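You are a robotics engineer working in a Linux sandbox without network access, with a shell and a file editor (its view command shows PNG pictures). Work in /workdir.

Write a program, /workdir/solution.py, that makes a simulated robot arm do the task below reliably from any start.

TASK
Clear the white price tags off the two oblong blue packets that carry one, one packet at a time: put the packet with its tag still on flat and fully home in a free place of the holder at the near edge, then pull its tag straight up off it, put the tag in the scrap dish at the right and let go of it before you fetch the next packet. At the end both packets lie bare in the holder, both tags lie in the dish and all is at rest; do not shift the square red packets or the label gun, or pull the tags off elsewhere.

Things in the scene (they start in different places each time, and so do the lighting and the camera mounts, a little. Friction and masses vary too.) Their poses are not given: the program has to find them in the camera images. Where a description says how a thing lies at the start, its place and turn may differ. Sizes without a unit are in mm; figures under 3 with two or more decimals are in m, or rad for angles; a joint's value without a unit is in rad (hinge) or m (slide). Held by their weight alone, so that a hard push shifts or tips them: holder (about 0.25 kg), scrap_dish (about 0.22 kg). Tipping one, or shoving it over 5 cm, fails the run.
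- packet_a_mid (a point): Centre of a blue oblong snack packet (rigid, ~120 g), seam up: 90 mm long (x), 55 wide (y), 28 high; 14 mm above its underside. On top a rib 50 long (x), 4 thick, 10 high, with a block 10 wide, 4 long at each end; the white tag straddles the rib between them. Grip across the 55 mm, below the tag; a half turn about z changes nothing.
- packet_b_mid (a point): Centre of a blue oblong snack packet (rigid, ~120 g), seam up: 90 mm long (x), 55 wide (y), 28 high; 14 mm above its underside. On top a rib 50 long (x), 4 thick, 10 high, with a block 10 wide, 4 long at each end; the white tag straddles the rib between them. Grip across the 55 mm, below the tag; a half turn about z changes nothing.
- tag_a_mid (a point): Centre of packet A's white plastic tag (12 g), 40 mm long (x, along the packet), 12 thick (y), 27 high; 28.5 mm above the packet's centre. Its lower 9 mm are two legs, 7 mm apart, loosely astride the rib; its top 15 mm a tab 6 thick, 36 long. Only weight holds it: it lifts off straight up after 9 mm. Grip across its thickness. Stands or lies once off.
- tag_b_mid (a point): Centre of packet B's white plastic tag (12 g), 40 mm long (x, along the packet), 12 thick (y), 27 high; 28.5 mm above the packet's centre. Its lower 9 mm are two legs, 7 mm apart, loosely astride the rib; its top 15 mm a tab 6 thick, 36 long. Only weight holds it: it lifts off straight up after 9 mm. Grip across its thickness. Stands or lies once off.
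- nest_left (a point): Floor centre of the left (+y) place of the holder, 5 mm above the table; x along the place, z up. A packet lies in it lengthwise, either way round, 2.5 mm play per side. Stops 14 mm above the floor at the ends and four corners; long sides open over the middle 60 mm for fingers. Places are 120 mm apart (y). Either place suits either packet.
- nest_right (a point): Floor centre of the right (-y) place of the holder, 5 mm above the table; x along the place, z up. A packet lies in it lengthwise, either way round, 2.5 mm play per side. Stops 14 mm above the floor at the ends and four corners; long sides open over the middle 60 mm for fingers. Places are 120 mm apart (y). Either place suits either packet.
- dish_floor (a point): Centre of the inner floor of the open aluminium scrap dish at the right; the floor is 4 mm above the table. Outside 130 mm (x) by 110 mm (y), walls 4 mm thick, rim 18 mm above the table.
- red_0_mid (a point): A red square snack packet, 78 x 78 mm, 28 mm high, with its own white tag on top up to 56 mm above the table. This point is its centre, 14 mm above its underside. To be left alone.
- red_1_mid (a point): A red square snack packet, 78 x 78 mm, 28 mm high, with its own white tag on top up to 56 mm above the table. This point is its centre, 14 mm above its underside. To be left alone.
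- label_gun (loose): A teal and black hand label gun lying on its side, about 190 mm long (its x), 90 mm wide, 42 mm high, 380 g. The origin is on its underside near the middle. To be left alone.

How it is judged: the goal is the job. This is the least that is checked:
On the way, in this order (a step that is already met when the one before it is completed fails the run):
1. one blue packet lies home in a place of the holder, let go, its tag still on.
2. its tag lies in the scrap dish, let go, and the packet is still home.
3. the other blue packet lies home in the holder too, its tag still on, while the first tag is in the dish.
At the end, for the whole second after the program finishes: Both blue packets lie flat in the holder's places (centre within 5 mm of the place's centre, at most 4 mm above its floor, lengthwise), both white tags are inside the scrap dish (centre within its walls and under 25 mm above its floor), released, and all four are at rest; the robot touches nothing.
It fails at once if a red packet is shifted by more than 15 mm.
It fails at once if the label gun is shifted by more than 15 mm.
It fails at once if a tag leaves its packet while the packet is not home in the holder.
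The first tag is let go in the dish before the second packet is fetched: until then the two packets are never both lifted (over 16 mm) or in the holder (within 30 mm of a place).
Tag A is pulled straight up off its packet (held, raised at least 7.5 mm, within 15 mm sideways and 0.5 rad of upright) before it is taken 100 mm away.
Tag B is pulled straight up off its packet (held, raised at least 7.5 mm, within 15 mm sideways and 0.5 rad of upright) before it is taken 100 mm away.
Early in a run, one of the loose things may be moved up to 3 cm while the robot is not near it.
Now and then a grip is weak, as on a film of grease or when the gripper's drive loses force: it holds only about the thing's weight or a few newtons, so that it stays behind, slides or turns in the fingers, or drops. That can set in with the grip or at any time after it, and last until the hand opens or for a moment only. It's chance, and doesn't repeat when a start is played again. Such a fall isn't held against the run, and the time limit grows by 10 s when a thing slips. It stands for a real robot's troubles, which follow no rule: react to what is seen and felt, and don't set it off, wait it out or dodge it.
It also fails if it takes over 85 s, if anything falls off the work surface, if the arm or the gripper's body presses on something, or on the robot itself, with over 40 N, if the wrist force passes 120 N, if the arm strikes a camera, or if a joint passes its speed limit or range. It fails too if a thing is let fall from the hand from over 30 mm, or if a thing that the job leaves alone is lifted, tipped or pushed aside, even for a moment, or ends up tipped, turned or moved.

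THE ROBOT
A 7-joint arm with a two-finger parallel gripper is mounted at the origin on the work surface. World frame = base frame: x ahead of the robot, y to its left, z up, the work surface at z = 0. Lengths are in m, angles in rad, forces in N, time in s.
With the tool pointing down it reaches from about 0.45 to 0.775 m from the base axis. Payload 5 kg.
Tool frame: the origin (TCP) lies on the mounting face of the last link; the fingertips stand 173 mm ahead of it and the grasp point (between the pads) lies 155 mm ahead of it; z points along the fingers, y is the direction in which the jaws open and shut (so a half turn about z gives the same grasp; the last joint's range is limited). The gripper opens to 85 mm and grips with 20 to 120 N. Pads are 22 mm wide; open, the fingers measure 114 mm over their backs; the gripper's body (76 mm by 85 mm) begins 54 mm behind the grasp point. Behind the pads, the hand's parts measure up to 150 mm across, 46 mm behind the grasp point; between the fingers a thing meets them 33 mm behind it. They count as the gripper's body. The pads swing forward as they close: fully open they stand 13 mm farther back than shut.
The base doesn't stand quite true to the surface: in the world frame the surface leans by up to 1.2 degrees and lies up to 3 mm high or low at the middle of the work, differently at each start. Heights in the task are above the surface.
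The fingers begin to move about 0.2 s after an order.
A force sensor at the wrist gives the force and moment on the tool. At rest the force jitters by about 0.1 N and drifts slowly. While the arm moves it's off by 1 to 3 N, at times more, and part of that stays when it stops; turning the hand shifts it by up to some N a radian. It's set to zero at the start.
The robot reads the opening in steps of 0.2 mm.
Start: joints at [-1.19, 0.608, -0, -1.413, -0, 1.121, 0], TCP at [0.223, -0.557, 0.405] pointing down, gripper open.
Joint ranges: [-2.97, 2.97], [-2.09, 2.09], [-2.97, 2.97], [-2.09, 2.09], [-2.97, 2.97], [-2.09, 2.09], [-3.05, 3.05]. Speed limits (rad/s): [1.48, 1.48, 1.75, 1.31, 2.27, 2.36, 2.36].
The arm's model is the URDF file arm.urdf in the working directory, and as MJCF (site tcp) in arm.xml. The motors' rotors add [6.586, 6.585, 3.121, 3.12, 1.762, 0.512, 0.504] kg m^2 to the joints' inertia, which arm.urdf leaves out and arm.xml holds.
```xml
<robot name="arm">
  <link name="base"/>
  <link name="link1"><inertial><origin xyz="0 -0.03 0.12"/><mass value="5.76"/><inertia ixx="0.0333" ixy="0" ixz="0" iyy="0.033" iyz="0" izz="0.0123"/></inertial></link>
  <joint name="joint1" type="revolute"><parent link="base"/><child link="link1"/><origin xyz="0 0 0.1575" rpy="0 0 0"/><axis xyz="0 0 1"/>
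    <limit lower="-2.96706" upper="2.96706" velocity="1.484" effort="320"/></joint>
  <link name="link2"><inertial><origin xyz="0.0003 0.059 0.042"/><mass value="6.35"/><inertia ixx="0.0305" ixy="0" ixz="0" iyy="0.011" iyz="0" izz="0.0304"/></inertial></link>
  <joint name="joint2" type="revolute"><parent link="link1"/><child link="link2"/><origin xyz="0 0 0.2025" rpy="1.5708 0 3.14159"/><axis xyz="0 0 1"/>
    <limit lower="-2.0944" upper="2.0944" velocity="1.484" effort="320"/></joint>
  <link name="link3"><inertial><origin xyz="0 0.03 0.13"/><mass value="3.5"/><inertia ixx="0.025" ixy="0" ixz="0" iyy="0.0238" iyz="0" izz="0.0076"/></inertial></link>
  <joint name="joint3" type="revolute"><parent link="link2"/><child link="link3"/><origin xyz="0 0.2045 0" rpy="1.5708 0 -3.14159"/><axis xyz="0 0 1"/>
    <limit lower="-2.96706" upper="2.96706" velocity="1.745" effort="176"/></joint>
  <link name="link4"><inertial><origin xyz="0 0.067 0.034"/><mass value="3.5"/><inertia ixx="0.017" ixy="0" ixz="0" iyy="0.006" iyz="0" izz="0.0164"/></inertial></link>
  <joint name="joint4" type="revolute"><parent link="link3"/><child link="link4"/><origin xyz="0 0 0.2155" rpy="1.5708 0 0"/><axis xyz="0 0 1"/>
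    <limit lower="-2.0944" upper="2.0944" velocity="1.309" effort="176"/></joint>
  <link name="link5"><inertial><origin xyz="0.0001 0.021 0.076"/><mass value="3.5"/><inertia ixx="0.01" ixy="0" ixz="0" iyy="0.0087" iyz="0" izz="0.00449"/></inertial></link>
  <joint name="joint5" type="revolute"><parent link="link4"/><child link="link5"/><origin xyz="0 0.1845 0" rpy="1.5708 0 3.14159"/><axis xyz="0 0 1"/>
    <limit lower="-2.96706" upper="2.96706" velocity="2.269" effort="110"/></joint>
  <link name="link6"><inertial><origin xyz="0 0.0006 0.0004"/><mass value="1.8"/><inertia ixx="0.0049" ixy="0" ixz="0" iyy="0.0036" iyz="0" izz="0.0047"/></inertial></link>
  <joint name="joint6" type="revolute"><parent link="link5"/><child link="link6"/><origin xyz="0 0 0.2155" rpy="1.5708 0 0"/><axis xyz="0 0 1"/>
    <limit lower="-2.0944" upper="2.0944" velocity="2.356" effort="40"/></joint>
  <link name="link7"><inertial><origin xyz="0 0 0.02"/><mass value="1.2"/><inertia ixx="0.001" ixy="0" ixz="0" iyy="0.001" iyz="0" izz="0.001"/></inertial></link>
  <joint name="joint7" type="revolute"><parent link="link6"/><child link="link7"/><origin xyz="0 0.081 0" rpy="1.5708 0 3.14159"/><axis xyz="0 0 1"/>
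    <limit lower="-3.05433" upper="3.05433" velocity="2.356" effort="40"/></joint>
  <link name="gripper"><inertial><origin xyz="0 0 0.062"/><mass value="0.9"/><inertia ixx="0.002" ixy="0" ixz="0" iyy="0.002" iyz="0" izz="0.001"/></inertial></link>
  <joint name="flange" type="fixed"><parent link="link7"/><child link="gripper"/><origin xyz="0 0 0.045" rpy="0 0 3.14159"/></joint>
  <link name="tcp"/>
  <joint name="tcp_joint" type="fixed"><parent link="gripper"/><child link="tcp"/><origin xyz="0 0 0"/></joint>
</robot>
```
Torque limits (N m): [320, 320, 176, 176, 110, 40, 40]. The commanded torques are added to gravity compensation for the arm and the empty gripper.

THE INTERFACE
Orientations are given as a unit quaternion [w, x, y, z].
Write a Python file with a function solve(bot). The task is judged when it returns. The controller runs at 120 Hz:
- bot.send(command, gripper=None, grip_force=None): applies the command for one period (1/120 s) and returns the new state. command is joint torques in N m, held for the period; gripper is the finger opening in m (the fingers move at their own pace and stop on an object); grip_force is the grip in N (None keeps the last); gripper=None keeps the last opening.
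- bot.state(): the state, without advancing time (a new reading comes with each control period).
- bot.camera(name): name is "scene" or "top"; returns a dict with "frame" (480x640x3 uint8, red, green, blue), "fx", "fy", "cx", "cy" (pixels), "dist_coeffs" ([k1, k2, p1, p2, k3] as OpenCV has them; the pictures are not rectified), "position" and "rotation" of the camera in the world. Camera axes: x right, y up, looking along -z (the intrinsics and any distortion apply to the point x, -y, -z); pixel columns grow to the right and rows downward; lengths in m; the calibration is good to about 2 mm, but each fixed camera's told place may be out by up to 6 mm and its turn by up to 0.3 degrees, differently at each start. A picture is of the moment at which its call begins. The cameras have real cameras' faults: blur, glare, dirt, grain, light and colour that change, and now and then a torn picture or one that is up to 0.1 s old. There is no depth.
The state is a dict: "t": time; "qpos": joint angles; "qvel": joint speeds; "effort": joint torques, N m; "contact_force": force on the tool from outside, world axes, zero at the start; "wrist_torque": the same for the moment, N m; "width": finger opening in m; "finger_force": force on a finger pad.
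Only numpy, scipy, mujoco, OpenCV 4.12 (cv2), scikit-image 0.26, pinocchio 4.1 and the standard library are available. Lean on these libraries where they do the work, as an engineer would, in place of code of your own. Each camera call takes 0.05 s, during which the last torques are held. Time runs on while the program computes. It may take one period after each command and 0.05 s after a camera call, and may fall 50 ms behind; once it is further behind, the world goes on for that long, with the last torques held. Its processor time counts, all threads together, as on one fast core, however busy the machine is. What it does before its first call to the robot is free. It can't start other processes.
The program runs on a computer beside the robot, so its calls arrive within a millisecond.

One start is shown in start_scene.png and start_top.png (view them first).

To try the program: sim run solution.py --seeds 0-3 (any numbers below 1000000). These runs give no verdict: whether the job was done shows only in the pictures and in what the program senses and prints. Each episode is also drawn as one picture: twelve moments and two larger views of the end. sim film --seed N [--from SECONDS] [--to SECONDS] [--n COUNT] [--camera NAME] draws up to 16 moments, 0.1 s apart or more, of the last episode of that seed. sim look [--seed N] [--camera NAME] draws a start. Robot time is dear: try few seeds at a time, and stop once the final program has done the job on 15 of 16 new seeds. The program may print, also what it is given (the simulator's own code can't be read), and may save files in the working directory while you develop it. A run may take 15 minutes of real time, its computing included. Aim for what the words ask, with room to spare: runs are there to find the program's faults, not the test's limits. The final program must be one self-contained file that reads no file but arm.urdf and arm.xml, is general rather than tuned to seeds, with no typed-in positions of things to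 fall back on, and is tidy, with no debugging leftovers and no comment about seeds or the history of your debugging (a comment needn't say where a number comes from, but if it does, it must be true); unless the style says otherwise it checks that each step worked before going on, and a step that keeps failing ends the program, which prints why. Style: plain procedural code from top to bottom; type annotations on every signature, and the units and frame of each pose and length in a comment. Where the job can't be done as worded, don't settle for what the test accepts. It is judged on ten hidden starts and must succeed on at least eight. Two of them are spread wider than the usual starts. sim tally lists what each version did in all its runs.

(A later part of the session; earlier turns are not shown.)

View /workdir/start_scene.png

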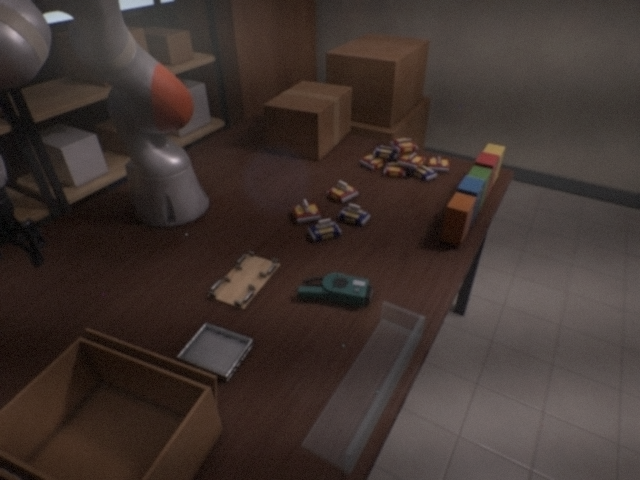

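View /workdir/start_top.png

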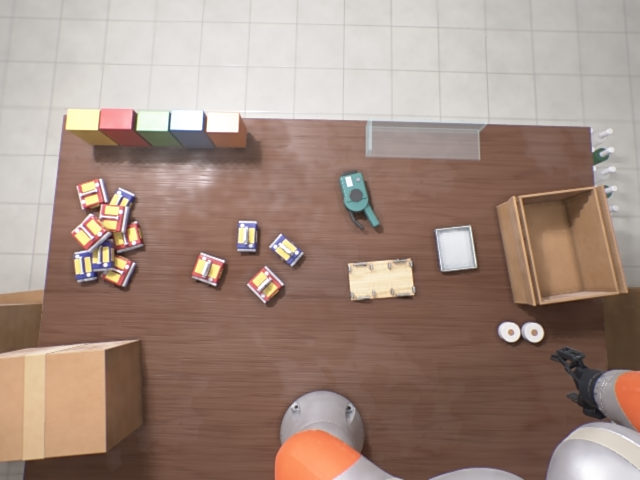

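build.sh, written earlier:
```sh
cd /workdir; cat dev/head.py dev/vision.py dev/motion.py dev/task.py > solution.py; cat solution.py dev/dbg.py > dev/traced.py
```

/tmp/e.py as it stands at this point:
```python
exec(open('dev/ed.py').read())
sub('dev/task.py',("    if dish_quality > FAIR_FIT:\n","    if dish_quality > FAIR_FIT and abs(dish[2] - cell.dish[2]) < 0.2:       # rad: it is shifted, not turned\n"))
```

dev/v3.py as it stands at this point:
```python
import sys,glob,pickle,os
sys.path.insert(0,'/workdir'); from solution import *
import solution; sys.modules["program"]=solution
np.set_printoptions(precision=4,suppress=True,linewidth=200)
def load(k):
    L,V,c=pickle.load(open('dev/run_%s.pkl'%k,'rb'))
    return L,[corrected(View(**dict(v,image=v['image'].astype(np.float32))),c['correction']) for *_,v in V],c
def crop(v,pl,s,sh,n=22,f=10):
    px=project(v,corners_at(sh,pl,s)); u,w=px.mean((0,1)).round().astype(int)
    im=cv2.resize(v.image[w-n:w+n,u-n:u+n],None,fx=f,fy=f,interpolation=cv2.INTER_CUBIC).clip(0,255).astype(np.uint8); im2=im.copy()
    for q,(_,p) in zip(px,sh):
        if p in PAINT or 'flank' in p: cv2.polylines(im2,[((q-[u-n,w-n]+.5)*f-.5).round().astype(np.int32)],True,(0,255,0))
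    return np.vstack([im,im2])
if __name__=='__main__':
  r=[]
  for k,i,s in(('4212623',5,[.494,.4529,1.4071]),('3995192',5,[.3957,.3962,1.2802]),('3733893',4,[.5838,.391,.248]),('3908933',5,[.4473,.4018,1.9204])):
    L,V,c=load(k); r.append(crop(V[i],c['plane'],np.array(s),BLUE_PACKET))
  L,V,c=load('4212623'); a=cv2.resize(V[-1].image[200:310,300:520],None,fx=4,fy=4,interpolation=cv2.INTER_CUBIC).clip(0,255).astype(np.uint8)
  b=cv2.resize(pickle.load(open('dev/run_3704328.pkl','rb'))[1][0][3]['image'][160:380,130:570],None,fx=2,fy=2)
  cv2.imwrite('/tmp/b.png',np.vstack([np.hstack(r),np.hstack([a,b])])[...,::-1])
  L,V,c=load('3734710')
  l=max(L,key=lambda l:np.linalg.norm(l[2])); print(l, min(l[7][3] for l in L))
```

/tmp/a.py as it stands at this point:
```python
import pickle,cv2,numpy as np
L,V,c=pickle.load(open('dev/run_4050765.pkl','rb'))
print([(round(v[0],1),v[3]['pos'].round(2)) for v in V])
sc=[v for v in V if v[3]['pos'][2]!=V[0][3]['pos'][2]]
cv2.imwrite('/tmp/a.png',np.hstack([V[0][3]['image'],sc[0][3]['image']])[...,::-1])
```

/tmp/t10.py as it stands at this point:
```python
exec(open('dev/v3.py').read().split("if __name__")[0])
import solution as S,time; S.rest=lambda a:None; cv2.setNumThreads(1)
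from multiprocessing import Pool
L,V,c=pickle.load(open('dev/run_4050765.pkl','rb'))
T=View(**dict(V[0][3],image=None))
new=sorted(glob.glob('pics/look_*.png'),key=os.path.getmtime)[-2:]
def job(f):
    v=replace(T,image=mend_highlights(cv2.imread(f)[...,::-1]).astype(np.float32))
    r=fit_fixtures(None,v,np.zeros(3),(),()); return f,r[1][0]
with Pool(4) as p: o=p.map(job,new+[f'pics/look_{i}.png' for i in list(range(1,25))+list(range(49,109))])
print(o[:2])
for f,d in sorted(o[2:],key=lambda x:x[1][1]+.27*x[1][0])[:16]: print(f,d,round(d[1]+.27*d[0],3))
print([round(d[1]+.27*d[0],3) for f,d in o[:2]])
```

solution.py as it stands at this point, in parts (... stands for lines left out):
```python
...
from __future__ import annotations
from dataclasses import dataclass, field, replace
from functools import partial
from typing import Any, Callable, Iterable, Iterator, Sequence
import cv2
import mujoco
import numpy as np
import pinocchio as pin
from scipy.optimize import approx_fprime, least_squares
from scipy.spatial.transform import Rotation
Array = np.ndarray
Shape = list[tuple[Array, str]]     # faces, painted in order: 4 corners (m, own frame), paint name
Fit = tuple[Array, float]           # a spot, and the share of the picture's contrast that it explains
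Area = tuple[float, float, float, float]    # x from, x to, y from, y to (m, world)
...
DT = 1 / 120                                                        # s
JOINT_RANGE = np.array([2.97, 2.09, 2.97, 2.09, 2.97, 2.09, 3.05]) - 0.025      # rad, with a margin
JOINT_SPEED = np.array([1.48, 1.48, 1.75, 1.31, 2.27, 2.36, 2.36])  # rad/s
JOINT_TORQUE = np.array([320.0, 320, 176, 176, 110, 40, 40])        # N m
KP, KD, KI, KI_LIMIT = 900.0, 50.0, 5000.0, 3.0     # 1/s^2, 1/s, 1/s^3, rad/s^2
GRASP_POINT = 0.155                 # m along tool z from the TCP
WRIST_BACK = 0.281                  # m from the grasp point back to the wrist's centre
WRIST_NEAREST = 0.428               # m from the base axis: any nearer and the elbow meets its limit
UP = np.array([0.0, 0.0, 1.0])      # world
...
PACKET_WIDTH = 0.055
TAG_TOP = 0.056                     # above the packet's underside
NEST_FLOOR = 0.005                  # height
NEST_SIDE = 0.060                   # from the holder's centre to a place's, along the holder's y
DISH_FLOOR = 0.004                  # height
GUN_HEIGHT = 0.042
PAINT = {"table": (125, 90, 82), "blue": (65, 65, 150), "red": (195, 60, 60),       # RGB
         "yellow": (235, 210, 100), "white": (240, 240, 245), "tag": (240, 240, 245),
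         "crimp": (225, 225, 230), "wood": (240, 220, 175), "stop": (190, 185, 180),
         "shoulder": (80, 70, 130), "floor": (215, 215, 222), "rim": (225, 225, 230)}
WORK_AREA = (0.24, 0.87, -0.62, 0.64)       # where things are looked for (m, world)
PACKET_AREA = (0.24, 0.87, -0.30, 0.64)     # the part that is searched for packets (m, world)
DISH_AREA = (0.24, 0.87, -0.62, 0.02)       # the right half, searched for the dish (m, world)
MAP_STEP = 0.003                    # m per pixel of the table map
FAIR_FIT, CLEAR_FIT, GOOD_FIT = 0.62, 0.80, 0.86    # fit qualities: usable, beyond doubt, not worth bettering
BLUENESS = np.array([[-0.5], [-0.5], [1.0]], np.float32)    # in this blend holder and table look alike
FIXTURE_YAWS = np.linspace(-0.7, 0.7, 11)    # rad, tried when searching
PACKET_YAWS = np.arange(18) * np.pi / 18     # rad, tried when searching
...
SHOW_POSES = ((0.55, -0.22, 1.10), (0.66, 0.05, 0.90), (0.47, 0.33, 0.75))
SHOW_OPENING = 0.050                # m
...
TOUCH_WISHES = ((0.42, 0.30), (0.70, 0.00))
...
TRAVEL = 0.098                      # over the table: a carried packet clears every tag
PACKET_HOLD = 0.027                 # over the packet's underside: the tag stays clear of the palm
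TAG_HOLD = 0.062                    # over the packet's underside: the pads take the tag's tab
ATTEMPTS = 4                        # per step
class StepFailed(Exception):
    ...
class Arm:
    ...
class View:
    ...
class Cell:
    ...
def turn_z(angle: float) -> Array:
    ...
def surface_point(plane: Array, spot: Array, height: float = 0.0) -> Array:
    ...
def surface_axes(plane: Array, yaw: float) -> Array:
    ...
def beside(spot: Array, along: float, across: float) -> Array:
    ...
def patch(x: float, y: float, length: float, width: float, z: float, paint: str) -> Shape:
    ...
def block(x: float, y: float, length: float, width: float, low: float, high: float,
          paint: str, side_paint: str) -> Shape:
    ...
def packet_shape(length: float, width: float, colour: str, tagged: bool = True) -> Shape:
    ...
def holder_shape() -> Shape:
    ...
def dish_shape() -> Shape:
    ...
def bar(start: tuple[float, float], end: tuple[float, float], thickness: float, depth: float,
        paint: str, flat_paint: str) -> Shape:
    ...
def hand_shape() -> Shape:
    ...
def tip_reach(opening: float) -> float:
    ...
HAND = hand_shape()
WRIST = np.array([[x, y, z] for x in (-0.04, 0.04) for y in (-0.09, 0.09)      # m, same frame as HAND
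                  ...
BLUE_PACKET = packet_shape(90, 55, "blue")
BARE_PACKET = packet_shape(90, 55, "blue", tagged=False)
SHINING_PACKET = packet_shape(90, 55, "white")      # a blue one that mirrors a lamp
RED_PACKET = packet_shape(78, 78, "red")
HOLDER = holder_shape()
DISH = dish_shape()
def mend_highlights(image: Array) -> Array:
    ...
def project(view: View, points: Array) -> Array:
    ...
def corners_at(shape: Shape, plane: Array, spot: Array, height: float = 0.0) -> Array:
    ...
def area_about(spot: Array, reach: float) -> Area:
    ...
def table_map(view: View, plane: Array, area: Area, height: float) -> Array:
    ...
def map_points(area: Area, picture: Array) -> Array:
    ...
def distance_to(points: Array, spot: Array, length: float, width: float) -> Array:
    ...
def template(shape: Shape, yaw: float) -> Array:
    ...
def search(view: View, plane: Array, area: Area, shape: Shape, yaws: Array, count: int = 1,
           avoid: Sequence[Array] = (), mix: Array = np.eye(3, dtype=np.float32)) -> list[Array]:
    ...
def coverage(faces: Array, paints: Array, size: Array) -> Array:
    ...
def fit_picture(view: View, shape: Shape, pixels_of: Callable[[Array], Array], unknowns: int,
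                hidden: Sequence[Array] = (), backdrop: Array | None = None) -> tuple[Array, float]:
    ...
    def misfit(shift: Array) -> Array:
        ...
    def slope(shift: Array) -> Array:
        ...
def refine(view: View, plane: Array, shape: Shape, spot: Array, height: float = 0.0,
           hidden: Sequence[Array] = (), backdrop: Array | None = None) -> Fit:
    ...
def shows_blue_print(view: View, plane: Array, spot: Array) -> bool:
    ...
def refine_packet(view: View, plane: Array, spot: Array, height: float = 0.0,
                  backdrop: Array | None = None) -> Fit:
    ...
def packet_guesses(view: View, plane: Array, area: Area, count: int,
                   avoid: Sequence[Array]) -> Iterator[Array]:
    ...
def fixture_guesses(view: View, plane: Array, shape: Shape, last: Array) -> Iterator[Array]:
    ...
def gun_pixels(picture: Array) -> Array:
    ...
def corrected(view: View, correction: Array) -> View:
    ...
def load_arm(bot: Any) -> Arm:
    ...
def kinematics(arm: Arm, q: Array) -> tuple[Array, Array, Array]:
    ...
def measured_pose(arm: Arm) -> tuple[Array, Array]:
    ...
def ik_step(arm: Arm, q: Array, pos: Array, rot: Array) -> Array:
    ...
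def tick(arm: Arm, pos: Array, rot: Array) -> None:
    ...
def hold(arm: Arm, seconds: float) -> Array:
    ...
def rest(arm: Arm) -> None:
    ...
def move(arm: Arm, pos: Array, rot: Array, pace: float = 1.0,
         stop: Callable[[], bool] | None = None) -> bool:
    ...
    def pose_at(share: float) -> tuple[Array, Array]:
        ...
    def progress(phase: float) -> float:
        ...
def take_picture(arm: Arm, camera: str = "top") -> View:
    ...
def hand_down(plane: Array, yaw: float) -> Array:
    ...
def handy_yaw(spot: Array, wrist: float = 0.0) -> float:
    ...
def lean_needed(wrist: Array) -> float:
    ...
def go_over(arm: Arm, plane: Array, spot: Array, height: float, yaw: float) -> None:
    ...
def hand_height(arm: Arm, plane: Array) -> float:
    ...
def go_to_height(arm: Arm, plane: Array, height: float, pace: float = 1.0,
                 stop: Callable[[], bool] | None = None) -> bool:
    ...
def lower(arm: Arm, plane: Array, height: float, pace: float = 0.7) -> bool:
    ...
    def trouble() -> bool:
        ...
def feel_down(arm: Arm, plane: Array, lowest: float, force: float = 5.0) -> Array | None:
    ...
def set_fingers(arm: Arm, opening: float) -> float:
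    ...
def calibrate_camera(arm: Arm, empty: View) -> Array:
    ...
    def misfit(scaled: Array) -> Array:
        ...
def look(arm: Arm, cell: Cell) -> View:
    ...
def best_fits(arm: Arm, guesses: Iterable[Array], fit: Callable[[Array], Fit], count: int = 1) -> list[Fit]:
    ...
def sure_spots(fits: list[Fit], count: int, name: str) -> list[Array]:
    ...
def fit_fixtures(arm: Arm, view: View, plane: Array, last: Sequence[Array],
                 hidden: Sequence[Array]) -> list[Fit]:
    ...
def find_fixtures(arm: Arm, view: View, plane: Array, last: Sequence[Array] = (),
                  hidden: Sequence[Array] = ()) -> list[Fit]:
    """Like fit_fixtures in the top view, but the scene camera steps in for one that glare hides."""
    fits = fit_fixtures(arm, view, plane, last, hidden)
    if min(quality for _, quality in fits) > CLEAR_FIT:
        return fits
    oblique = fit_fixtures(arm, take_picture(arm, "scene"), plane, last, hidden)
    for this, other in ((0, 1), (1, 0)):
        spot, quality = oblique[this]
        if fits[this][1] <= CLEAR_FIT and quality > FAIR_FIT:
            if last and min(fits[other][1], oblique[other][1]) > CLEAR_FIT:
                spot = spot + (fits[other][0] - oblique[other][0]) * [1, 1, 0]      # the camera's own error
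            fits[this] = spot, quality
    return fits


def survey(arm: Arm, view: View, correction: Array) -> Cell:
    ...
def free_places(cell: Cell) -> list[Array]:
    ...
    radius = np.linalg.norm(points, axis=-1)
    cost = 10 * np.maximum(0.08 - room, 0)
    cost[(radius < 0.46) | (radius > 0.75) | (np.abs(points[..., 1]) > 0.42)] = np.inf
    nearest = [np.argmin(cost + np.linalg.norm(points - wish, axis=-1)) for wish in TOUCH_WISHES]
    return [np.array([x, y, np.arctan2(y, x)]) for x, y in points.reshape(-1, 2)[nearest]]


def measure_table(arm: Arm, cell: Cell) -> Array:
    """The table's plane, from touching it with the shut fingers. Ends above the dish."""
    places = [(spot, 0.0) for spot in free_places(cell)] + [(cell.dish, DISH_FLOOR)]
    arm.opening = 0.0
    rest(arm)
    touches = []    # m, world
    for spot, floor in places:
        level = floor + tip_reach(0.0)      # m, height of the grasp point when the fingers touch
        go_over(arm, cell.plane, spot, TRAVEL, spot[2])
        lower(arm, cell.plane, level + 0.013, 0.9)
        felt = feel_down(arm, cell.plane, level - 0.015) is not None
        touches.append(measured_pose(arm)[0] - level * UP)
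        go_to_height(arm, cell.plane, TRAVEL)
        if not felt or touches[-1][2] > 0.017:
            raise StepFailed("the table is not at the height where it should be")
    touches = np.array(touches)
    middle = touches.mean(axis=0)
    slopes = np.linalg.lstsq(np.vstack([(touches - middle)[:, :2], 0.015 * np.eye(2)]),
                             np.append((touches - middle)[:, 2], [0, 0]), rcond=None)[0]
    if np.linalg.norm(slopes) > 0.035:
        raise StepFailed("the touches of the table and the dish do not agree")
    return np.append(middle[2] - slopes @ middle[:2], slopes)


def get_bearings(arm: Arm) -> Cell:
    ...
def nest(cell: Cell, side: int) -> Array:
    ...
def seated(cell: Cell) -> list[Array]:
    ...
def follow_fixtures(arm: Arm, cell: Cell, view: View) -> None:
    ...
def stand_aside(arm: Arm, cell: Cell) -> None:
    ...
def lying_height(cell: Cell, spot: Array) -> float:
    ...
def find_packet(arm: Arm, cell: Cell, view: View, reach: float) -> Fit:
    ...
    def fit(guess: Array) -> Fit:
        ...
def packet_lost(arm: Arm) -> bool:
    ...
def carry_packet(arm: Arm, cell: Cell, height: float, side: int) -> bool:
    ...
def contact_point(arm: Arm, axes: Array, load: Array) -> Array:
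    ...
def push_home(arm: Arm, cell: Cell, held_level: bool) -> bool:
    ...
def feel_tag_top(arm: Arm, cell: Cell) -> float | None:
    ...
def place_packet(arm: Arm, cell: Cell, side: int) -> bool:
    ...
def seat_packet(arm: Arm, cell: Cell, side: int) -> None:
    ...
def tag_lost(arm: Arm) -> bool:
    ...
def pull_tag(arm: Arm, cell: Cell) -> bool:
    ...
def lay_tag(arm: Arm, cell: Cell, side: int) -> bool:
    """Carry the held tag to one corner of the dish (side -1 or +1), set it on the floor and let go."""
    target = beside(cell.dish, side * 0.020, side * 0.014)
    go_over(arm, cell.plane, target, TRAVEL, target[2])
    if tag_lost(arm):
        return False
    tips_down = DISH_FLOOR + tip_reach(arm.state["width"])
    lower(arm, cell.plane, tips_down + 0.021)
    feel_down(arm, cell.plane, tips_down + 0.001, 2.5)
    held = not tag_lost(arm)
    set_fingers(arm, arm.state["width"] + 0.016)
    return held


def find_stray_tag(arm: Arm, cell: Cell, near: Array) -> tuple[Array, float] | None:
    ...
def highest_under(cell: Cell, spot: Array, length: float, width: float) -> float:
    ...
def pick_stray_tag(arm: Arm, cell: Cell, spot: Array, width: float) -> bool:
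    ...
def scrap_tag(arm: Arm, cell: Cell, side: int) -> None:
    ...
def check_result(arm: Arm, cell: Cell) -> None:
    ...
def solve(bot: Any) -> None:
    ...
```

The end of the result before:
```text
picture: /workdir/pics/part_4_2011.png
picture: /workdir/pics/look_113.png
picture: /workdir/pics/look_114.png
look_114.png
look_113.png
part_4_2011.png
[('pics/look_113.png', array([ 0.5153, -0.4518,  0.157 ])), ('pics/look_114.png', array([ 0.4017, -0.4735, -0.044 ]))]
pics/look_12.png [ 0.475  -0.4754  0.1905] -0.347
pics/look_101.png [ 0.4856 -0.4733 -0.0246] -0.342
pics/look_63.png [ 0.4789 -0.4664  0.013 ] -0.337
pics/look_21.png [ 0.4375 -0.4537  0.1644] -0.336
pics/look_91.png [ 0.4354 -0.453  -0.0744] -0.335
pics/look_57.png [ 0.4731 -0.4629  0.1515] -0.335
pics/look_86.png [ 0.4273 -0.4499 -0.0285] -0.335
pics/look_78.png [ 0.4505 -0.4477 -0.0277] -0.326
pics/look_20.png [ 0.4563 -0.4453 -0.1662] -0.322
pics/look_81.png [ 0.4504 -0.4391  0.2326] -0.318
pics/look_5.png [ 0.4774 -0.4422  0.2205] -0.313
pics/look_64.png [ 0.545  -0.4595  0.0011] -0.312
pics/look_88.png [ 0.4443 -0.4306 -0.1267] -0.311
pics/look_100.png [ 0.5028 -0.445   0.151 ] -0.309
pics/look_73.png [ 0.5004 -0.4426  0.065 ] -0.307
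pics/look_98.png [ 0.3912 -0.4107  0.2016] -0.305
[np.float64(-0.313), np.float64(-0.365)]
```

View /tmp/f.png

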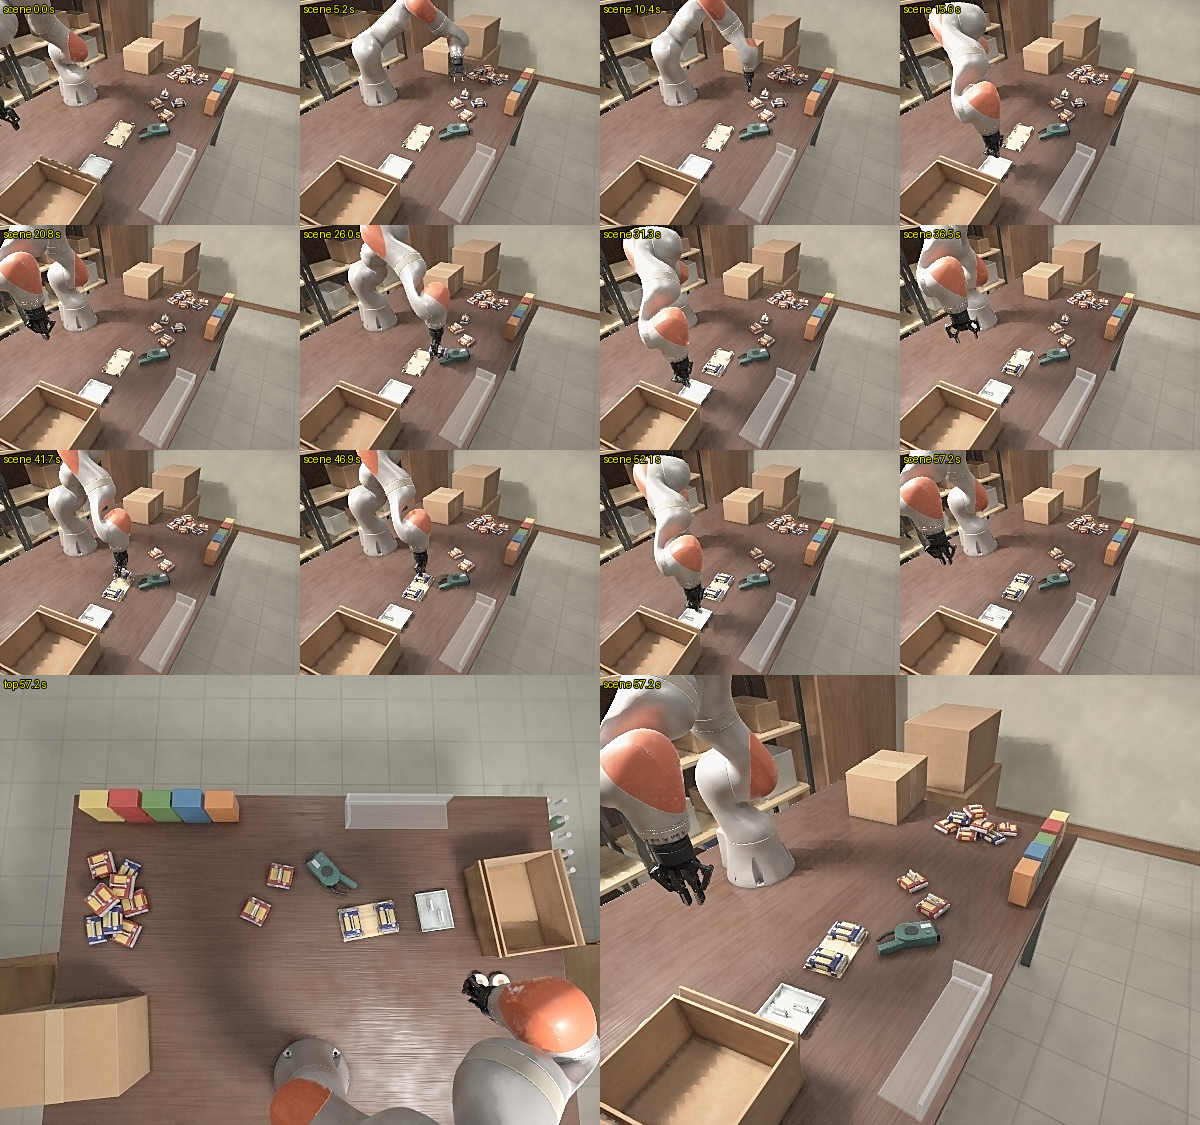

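```bash
cd /workdir && export OMP_NUM_THREADS=1 OPENBLAS_NUM_THREADS=1; sed -i 's/+\.27\*/-.27*/g' /tmp/t10.py; python3 /tmp/t10.py
```

View /workdir/pics/part_4_2011.png

```text
[('pics/look_113.png', array([ 0.5153, -0.4518,  0.157 ])), ('pics/look_114.png', array([ 0.4017, -0.4735, -0.044 ]))]
pics/look_64.png [ 0.545  -0.4595  0.0011] -0.607
pics/look_101.png [ 0.4856 -0.4733 -0.0246] -0.604
pics/look_12.png [ 0.475  -0.4754  0.1905] -0.604
pics/look_7.png [ 0.5705 -0.4493 -0.1028] -0.603
pics/look_74.png [ 0.5571 -0.4515  0.1884] -0.602
pics/look_63.png [ 0.4789 -0.4664  0.013 ] -0.596
pics/look_18.png [ 0.5896 -0.4358  0.1722] -0.595
pics/look_57.png [ 0.4731 -0.4629  0.1515] -0.591
pics/look_90.png [ 0.5419 -0.4357 -0.0652] -0.582
pics/look_100.png [ 0.5028 -0.445   0.151 ] -0.581
pics/look_73.png [ 0.5004 -0.4426  0.065 ] -0.578
pics/look_14.png [ 0.5179 -0.4369  0.0222] -0.577
pics/look_51.png [ 0.5711 -0.4211  0.0823] -0.575
pics/look_77.png [ 0.541  -0.4291  0.1612] -0.575
pics/look_23.png [ 0.6091 -0.4079 -0.1239] -0.572
pics/look_21.png [ 0.4375 -0.4537  0.1644] -0.572
[np.float64(-0.591), np.float64(-0.582)]
```

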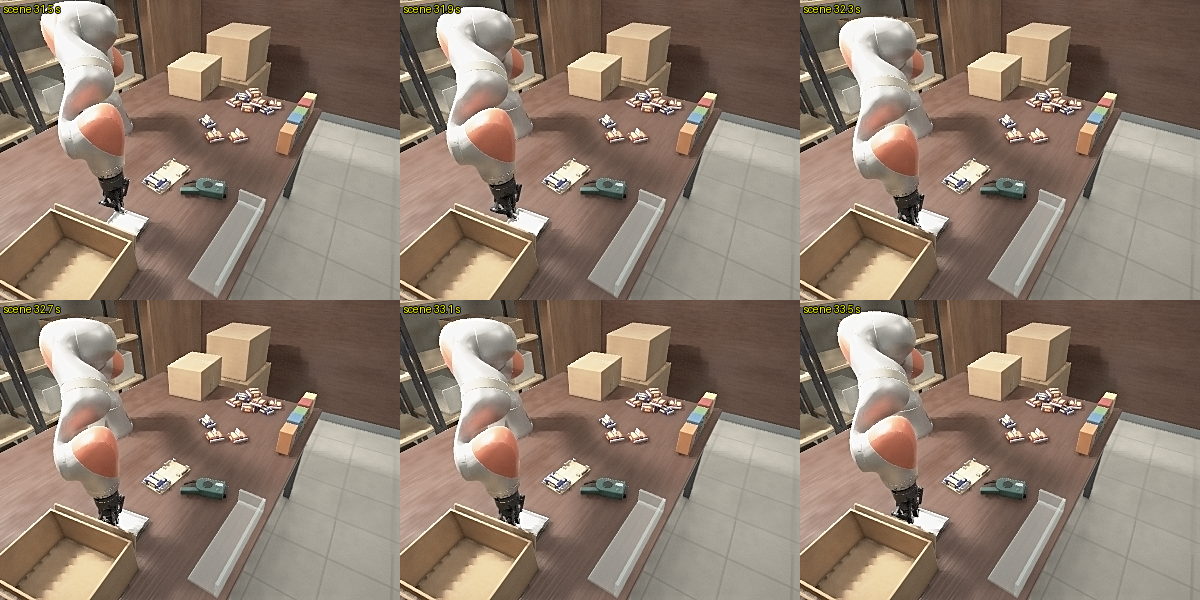

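```bash
cd /workdir && export OMP_NUM_THREADS=1 OPENBLAS_NUM_THREADS=1; cat > /tmp/e.py <<'E'
exec(open('dev/ed.py').read())
sub('dev/task.py',
('def measure_table(','''def in_dish(cell: Cell, along: float, across: float) -> Array:
    """A spot for the hand in the dish (m, the dish's axes), turned so that it stays over the dish.

    The jaws then open along the dish's length, and the knuckles miss what stands to its right.
    """
    return beside(cell.dish, along, across) - [0.0, 0.0, np.pi / 2]


def measure_table('''),
("[(cell.dish, DISH_FLOOR)]","[(in_dish(cell, 0.0, 0.0), DISH_FLOOR)]"),
("target = beside(cell.dish, side * 0.020, side * 0.014)","target = in_dish(cell, side * 0.024, 0.010)"),
("to one corner of the dish","to one end of the dish"),
('''        if fits[this][1] <= CLEAR_FIT and quality > FAIR_FIT:
''','''        confirmed = fits[this][1] > FAIR_FIT and np.linalg.norm((spot - fits[this][0])[:2]) < 0.025
        if fits[this][1] <= CLEAR_FIT and quality > FAIR_FIT and not confirmed:
'''))
E
python3 /tmp/e.py; sh dev/build.sh; awk 'length>110' solution.py; for s in 2003 2006 2008; do sim look --seed $s --camera top; done
cat > /tmp/t11.py <<'E'
exec(open('dev/v3.py').read().split("if __name__")[0])
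import solution as S,time; S.rest=lambda a:None; cv2.setNumThreads(1)
L,V,c=pickle.load(open('dev/run_4050765.pkl','rb'))
T=View(**dict(V[0][3],image=None)); r=[]
for i in (115,116,117):
    v=replace(T,image=mend_highlights(cv2.imread(f'pics/look_{i}.png')[...,::-1]).astype(np.float32))
    f=fit_fixtures(None,v,np.zeros(3),(),()); print(f); r.append(crop(v,np.zeros(3),f[1][0],DISH,40,5))
cv2.imwrite('/tmp/a.png',np.hstack(r)[...,::-1])
E
python3 /tmp/t11.py; rm -f dev/log_*; sim run dev/traced.py --seeds 2011;  sim run dev/traced.py --seeds 115; sim run dev/traced.py --seeds 2003; grep -e find_fix -e 'refine (21' -e feel_down dev/log_* | cut -c9-200
```

View /tmp/a.png

```text
picture: /workdir/pics/look_115.png
picture: /workdir/pics/look_116.png
picture: /workdir/pics/look_117.png
[(array([ 0.4477, -0.1471,  0.2063]), 0.9531128461453529), (array([ 0.5079, -0.4265, -0.0951]), 0.9754859115778801)]
[(array([ 0.4408, -0.0798, -0.0665]), 0.9527615402325122), (array([ 0.4924, -0.454 , -0.0522]), 0.9404381377943862)]
[(array([ 0.3763, -0.218 , -0.1766]), 0.9373909825628494), (array([ 0.5571, -0.328 ,  0.1877]), 0.9520605329385052)]
seed 2011: ran (53.93 s, 3.02 s of it while the program computed)
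  peaks (forces smoothed over 0.04 s; joint_speed as a share of its limit): {'wrist_N': 12.4, 'joint_speed': 0.77}
  printed:
    Done: both packets are seen in the holder and both tags went into the dish.
    key 4077774
seed 2011 drawn, picture: /workdir/pics/film_59_2011.png
1 run
seed 115: ran (52.76 s, 2.77 s of it while the program computed)
  peaks (forces smoothed over 0.04 s; joint_speed as a share of its limit): {'wrist_N': 15.14, 'joint_speed': 0.79}
  printed:
    Done: both packets are seen in the holder and both tags went into the dish.
    key 3829309
seed 115 drawn, picture: /workdir/pics/film_60_115.png
1 run
seed 2003: ran (64.81 s, 8.25 s of it while the program computed)
  peaks (forces smoothed over 0.04 s; joint_speed as a share of its limit): {'wrist_N': 18.66, 'joint_speed': 0.8}
  printed:
    Done: both packets are seen in the holder and both tags went into the dish.
    key 3856284
seed 2003 drawn, picture: /workdir/pics/film_61_2003.png
1 run
3829309.txt:  6.8 refine (21, ([ 0.5195, -0.435 , -0.0491]), 0.91, 'd', ([-0.0025,  0.002 ,  0.0909]))
3829309.txt:  7.2 find_fixtures [(([ 0.4935, -0.1752,  0.1237]), 0.9441679465167878), (([ 0.5195, -0.435 , -0.0491]), 0.9109074264933574)]
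3829309.txt: 11.6 feel_down (([-0.6465, -0.2191,  5.7554, -0.0815,  0.1514,  0.0119]), 'h 0.0175', ([0.42  , 0.214 , 0.0174]))
3829309.txt: 15.1 feel_down (([-0.0991, -0.1154,  2.9455, -0.0183,  0.0373, -0.0003]), 'h 0.0166', ([0.699 , 0.001 , 0.0165]))
3829309.txt: 18.0 feel_down (([-0.0894,  0.4036,  4.1425,  0.076 ,  0.0674,  0.004 ]), 'h 0.0245', ([ 0.5195, -0.435 ,  0.0243]))
3829309.txt: 21.1 refine (21, ([ 0.5138, -0.4527, -0.0375]), 0.93, 'd', ([-0.0057, -0.0177,  0.0115]))
3829309.txt: 21.6 find_fixtures [(([ 0.4931, -0.1753,  0.1279]), 0.9401222707385267), (([ 0.5138, -0.4527, -0.0375]), 0.9288766506492682)]
3829309.txt: 28.1 feel_down (([-0.217 ,  0.0471,  1.3594,  0.0247,  0.0231, -0.0042]), 'h 0.0323', ([ 0.501 , -0.2346,  0.0335]))
3829309.txt: 32.9 feel_down (([ 0.1921,  0.1394,  1.4081,  0.0267, -0.0274,  0.0067]), 'h 0.0371', ([ 0.4905, -0.4416,  0.0395]))
3829309.txt: 36.2 refine (21, ([ 0.5125, -0.4518, -0.0407]), 0.89, 'd', ([-0.0013,  0.0009, -0.0032]))
3829309.txt: 36.4 find_fixtures [(([ 0.4936, -0.1767,  0.1267]), 0.9603986727390617), (([ 0.5125, -0.4518, -0.0407]), 0.8862424068370126)]
3829309.txt: 43.5 feel_down (([-1.3526,  0.333 ,  7.8966,  0.0151,  0.2568,  0.0018]), 'h 0.0323', ([ 0.4857, -0.1156,  0.0328]))
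3829309.txt: 48.4 feel_down (([0.1434, 0.3877, 3.5946, 0.0146, 0.0201, 0.0062]), 'h 0.0371', ([ 0.5371, -0.4425,  0.0391]))
3856284.txt:  7.0 refine (21, ([ 0.5214, -0.3882, -0.1061]), 0.98, 'd', ([-0.0006,  0.0008,  0.0339]))
3856284.txt:  7.3 find_fixtures [(([ 0.463 , -0.1106,  0.2006]), 0.9501429498734276), (([ 0.5214, -0.3882, -0.1061]), 0.9755330430893718)]
3856284.txt: 19.0 feel_down (([-0.5503, -0.587 ,  6.0292, -0.1566,  0.0945, -0.0026]), 'h 0.0121', ([0.402 , 0.316 , 0.0119]))
3856284.txt: 22.3 feel_down (([-0.3685, -0.2869,  2.8538, -0.0203,  0.0336, -0.0026]), 'h 0.0171', ([0.699 , 0.001 , 0.0169]))
3856284.txt: 25.2 feel_down (([ 0.0929,  0.6362,  4.4385,  0.0748,  0.0038, -0.0037]), 'h 0.0228', ([ 0.5214, -0.3882,  0.0226]))
3856284.txt: 28.9 refine (21, ([ 0.5212, -0.3881, -0.1111]), 0.97, 'd', ([-0.0002,  0.0001, -0.0049]))
3856284.txt: 29.1 find_fixtures [(([ 0.441 , -0.1131,  0.2008]), 0.9459894676045131), (([ 0.5212, -0.3881, -0.1111]), 0.9715429805932757)]
3856284.txt: 36.4 feel_down (([-0.5164, -0.2306,  3.529 ,  0.0253,  0.0668, -0.0004]), 'h 0.0323', ([ 0.4527, -0.1716,  0.0305]))
3856284.txt: 41.5 feel_down (([ 0.0036, -0.0224,  1.5167,  0.0092,  0.0069, -0.0054]), 'h 0.0371', ([ 0.4981, -0.3752,  0.0373]))
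3856284.txt: 47.2 refine (21, ([ 0.5208, -0.3874, -0.1106]), 0.96, 'd', ([-0.0004,  0.0007,  0.0005]))
3856284.txt: 47.3 find_fixtures [(([ 0.4414, -0.1144,  0.1993]), 0.9623342651249167), (([ 0.5208, -0.3874, -0.1106]), 0.9624805090753604)]
3856284.txt: 55.6 feel_down (([-1.5155,  0.2051, 11.0592,  0.0297,  0.2972, -0.0028]), 'h 0.0323', ([ 0.4288, -0.054 ,  0.0292]))
3856284.txt: 60.5 feel_down (([ 0.0359, -0.012 ,  1.7249, -0.0013,  0.0005, -0.0007]), 'h 0.0371', ([ 0.5454, -0.3798,  0.0377]))
4077774.txt:  6.9 refine (21, ([ 0.5403, -0.4475,  0.1585]), 0.91, 'd', ([ 0.0003, -0.0015,  0.0185]))
4077774.txt:  7.0 find_fixtures [(([ 0.5059, -0.1229, -0.1099]), 0.9236464130631978), (([ 0.5403, -0.4475,  0.1585]), 0.9091813919675414)]
4077774.txt: 10.8 feel_down (([0.026 , 0.0564, 2.1038, 0.0115, 0.026 , 0.0027]), 'h 0.0235', ([0.318 , 0.361 , 0.0234]))
4077774.txt: 14.1 feel_down (([-0.2269, -0.0116,  2.9671,  0.0219,  0.0472, -0.0141]), 'h 0.0166', ([ 0.645 , -0.026 ,  0.0165]))
4077774.txt: 17.2 feel_down (([-0.3907,  0.3679,  4.564 ,  0.0864,  0.0843,  0.0007]), 'h 0.0176', ([ 0.5403, -0.4475,  0.0174]))
4077774.txt: 21.3 refine (21, ([ 0.5399, -0.4477,  0.1556]), 0.9, 'd', ([-0.0004, -0.0002, -0.0029]))
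4077774.txt: 21.5 find_fixtures [(([ 0.5022, -0.152 , -0.1047]), 0.9494527983038114), (([ 0.5399, -0.4477,  0.1556]), 0.8974094731756512)]
4077774.txt: 28.3 feel_down (([-0.2202,  0.1008,  1.7717, -0.0014,  0.0448,  0.0026]), 'h 0.0323', ([ 0.4962, -0.212 ,  0.0304]))
4077774.txt: 32.8 feel_down (([-0.1017,  0.0151,  1.6643,  0.0045, -0.0042,  0.0034]), 'h 0.0371', ([ 0.515 , -0.4418,  0.0327]))
4077774.txt: 36.1 refine (21, ([ 0.5376, -0.441 ,  0.1588]), 0.89, 'd', ([-0.0023,  0.0067,  0.0032]))
4077774.txt: 36.6 find_fixtures [(([ 0.5023, -0.1521, -0.1079]), 0.9709562117989146), (([ 0.5376, -0.441 ,  0.1588]), 0.8923462081677247)]
4077774.txt: 44.5 feel_down (([-0.1422,  0.1135,  1.7621,  0.0325,  0.0212,  0.0035]), 'h 0.0323', ([ 0.5088, -0.0927,  0.0314]))
4077774.txt: 49.2 feel_down (([-0.1071, -0.0134,  1.4962,  0.0041,  0.0229, -0.0009]), 'h 0.0371', ([ 0.56  , -0.4277,  0.0324]))
```

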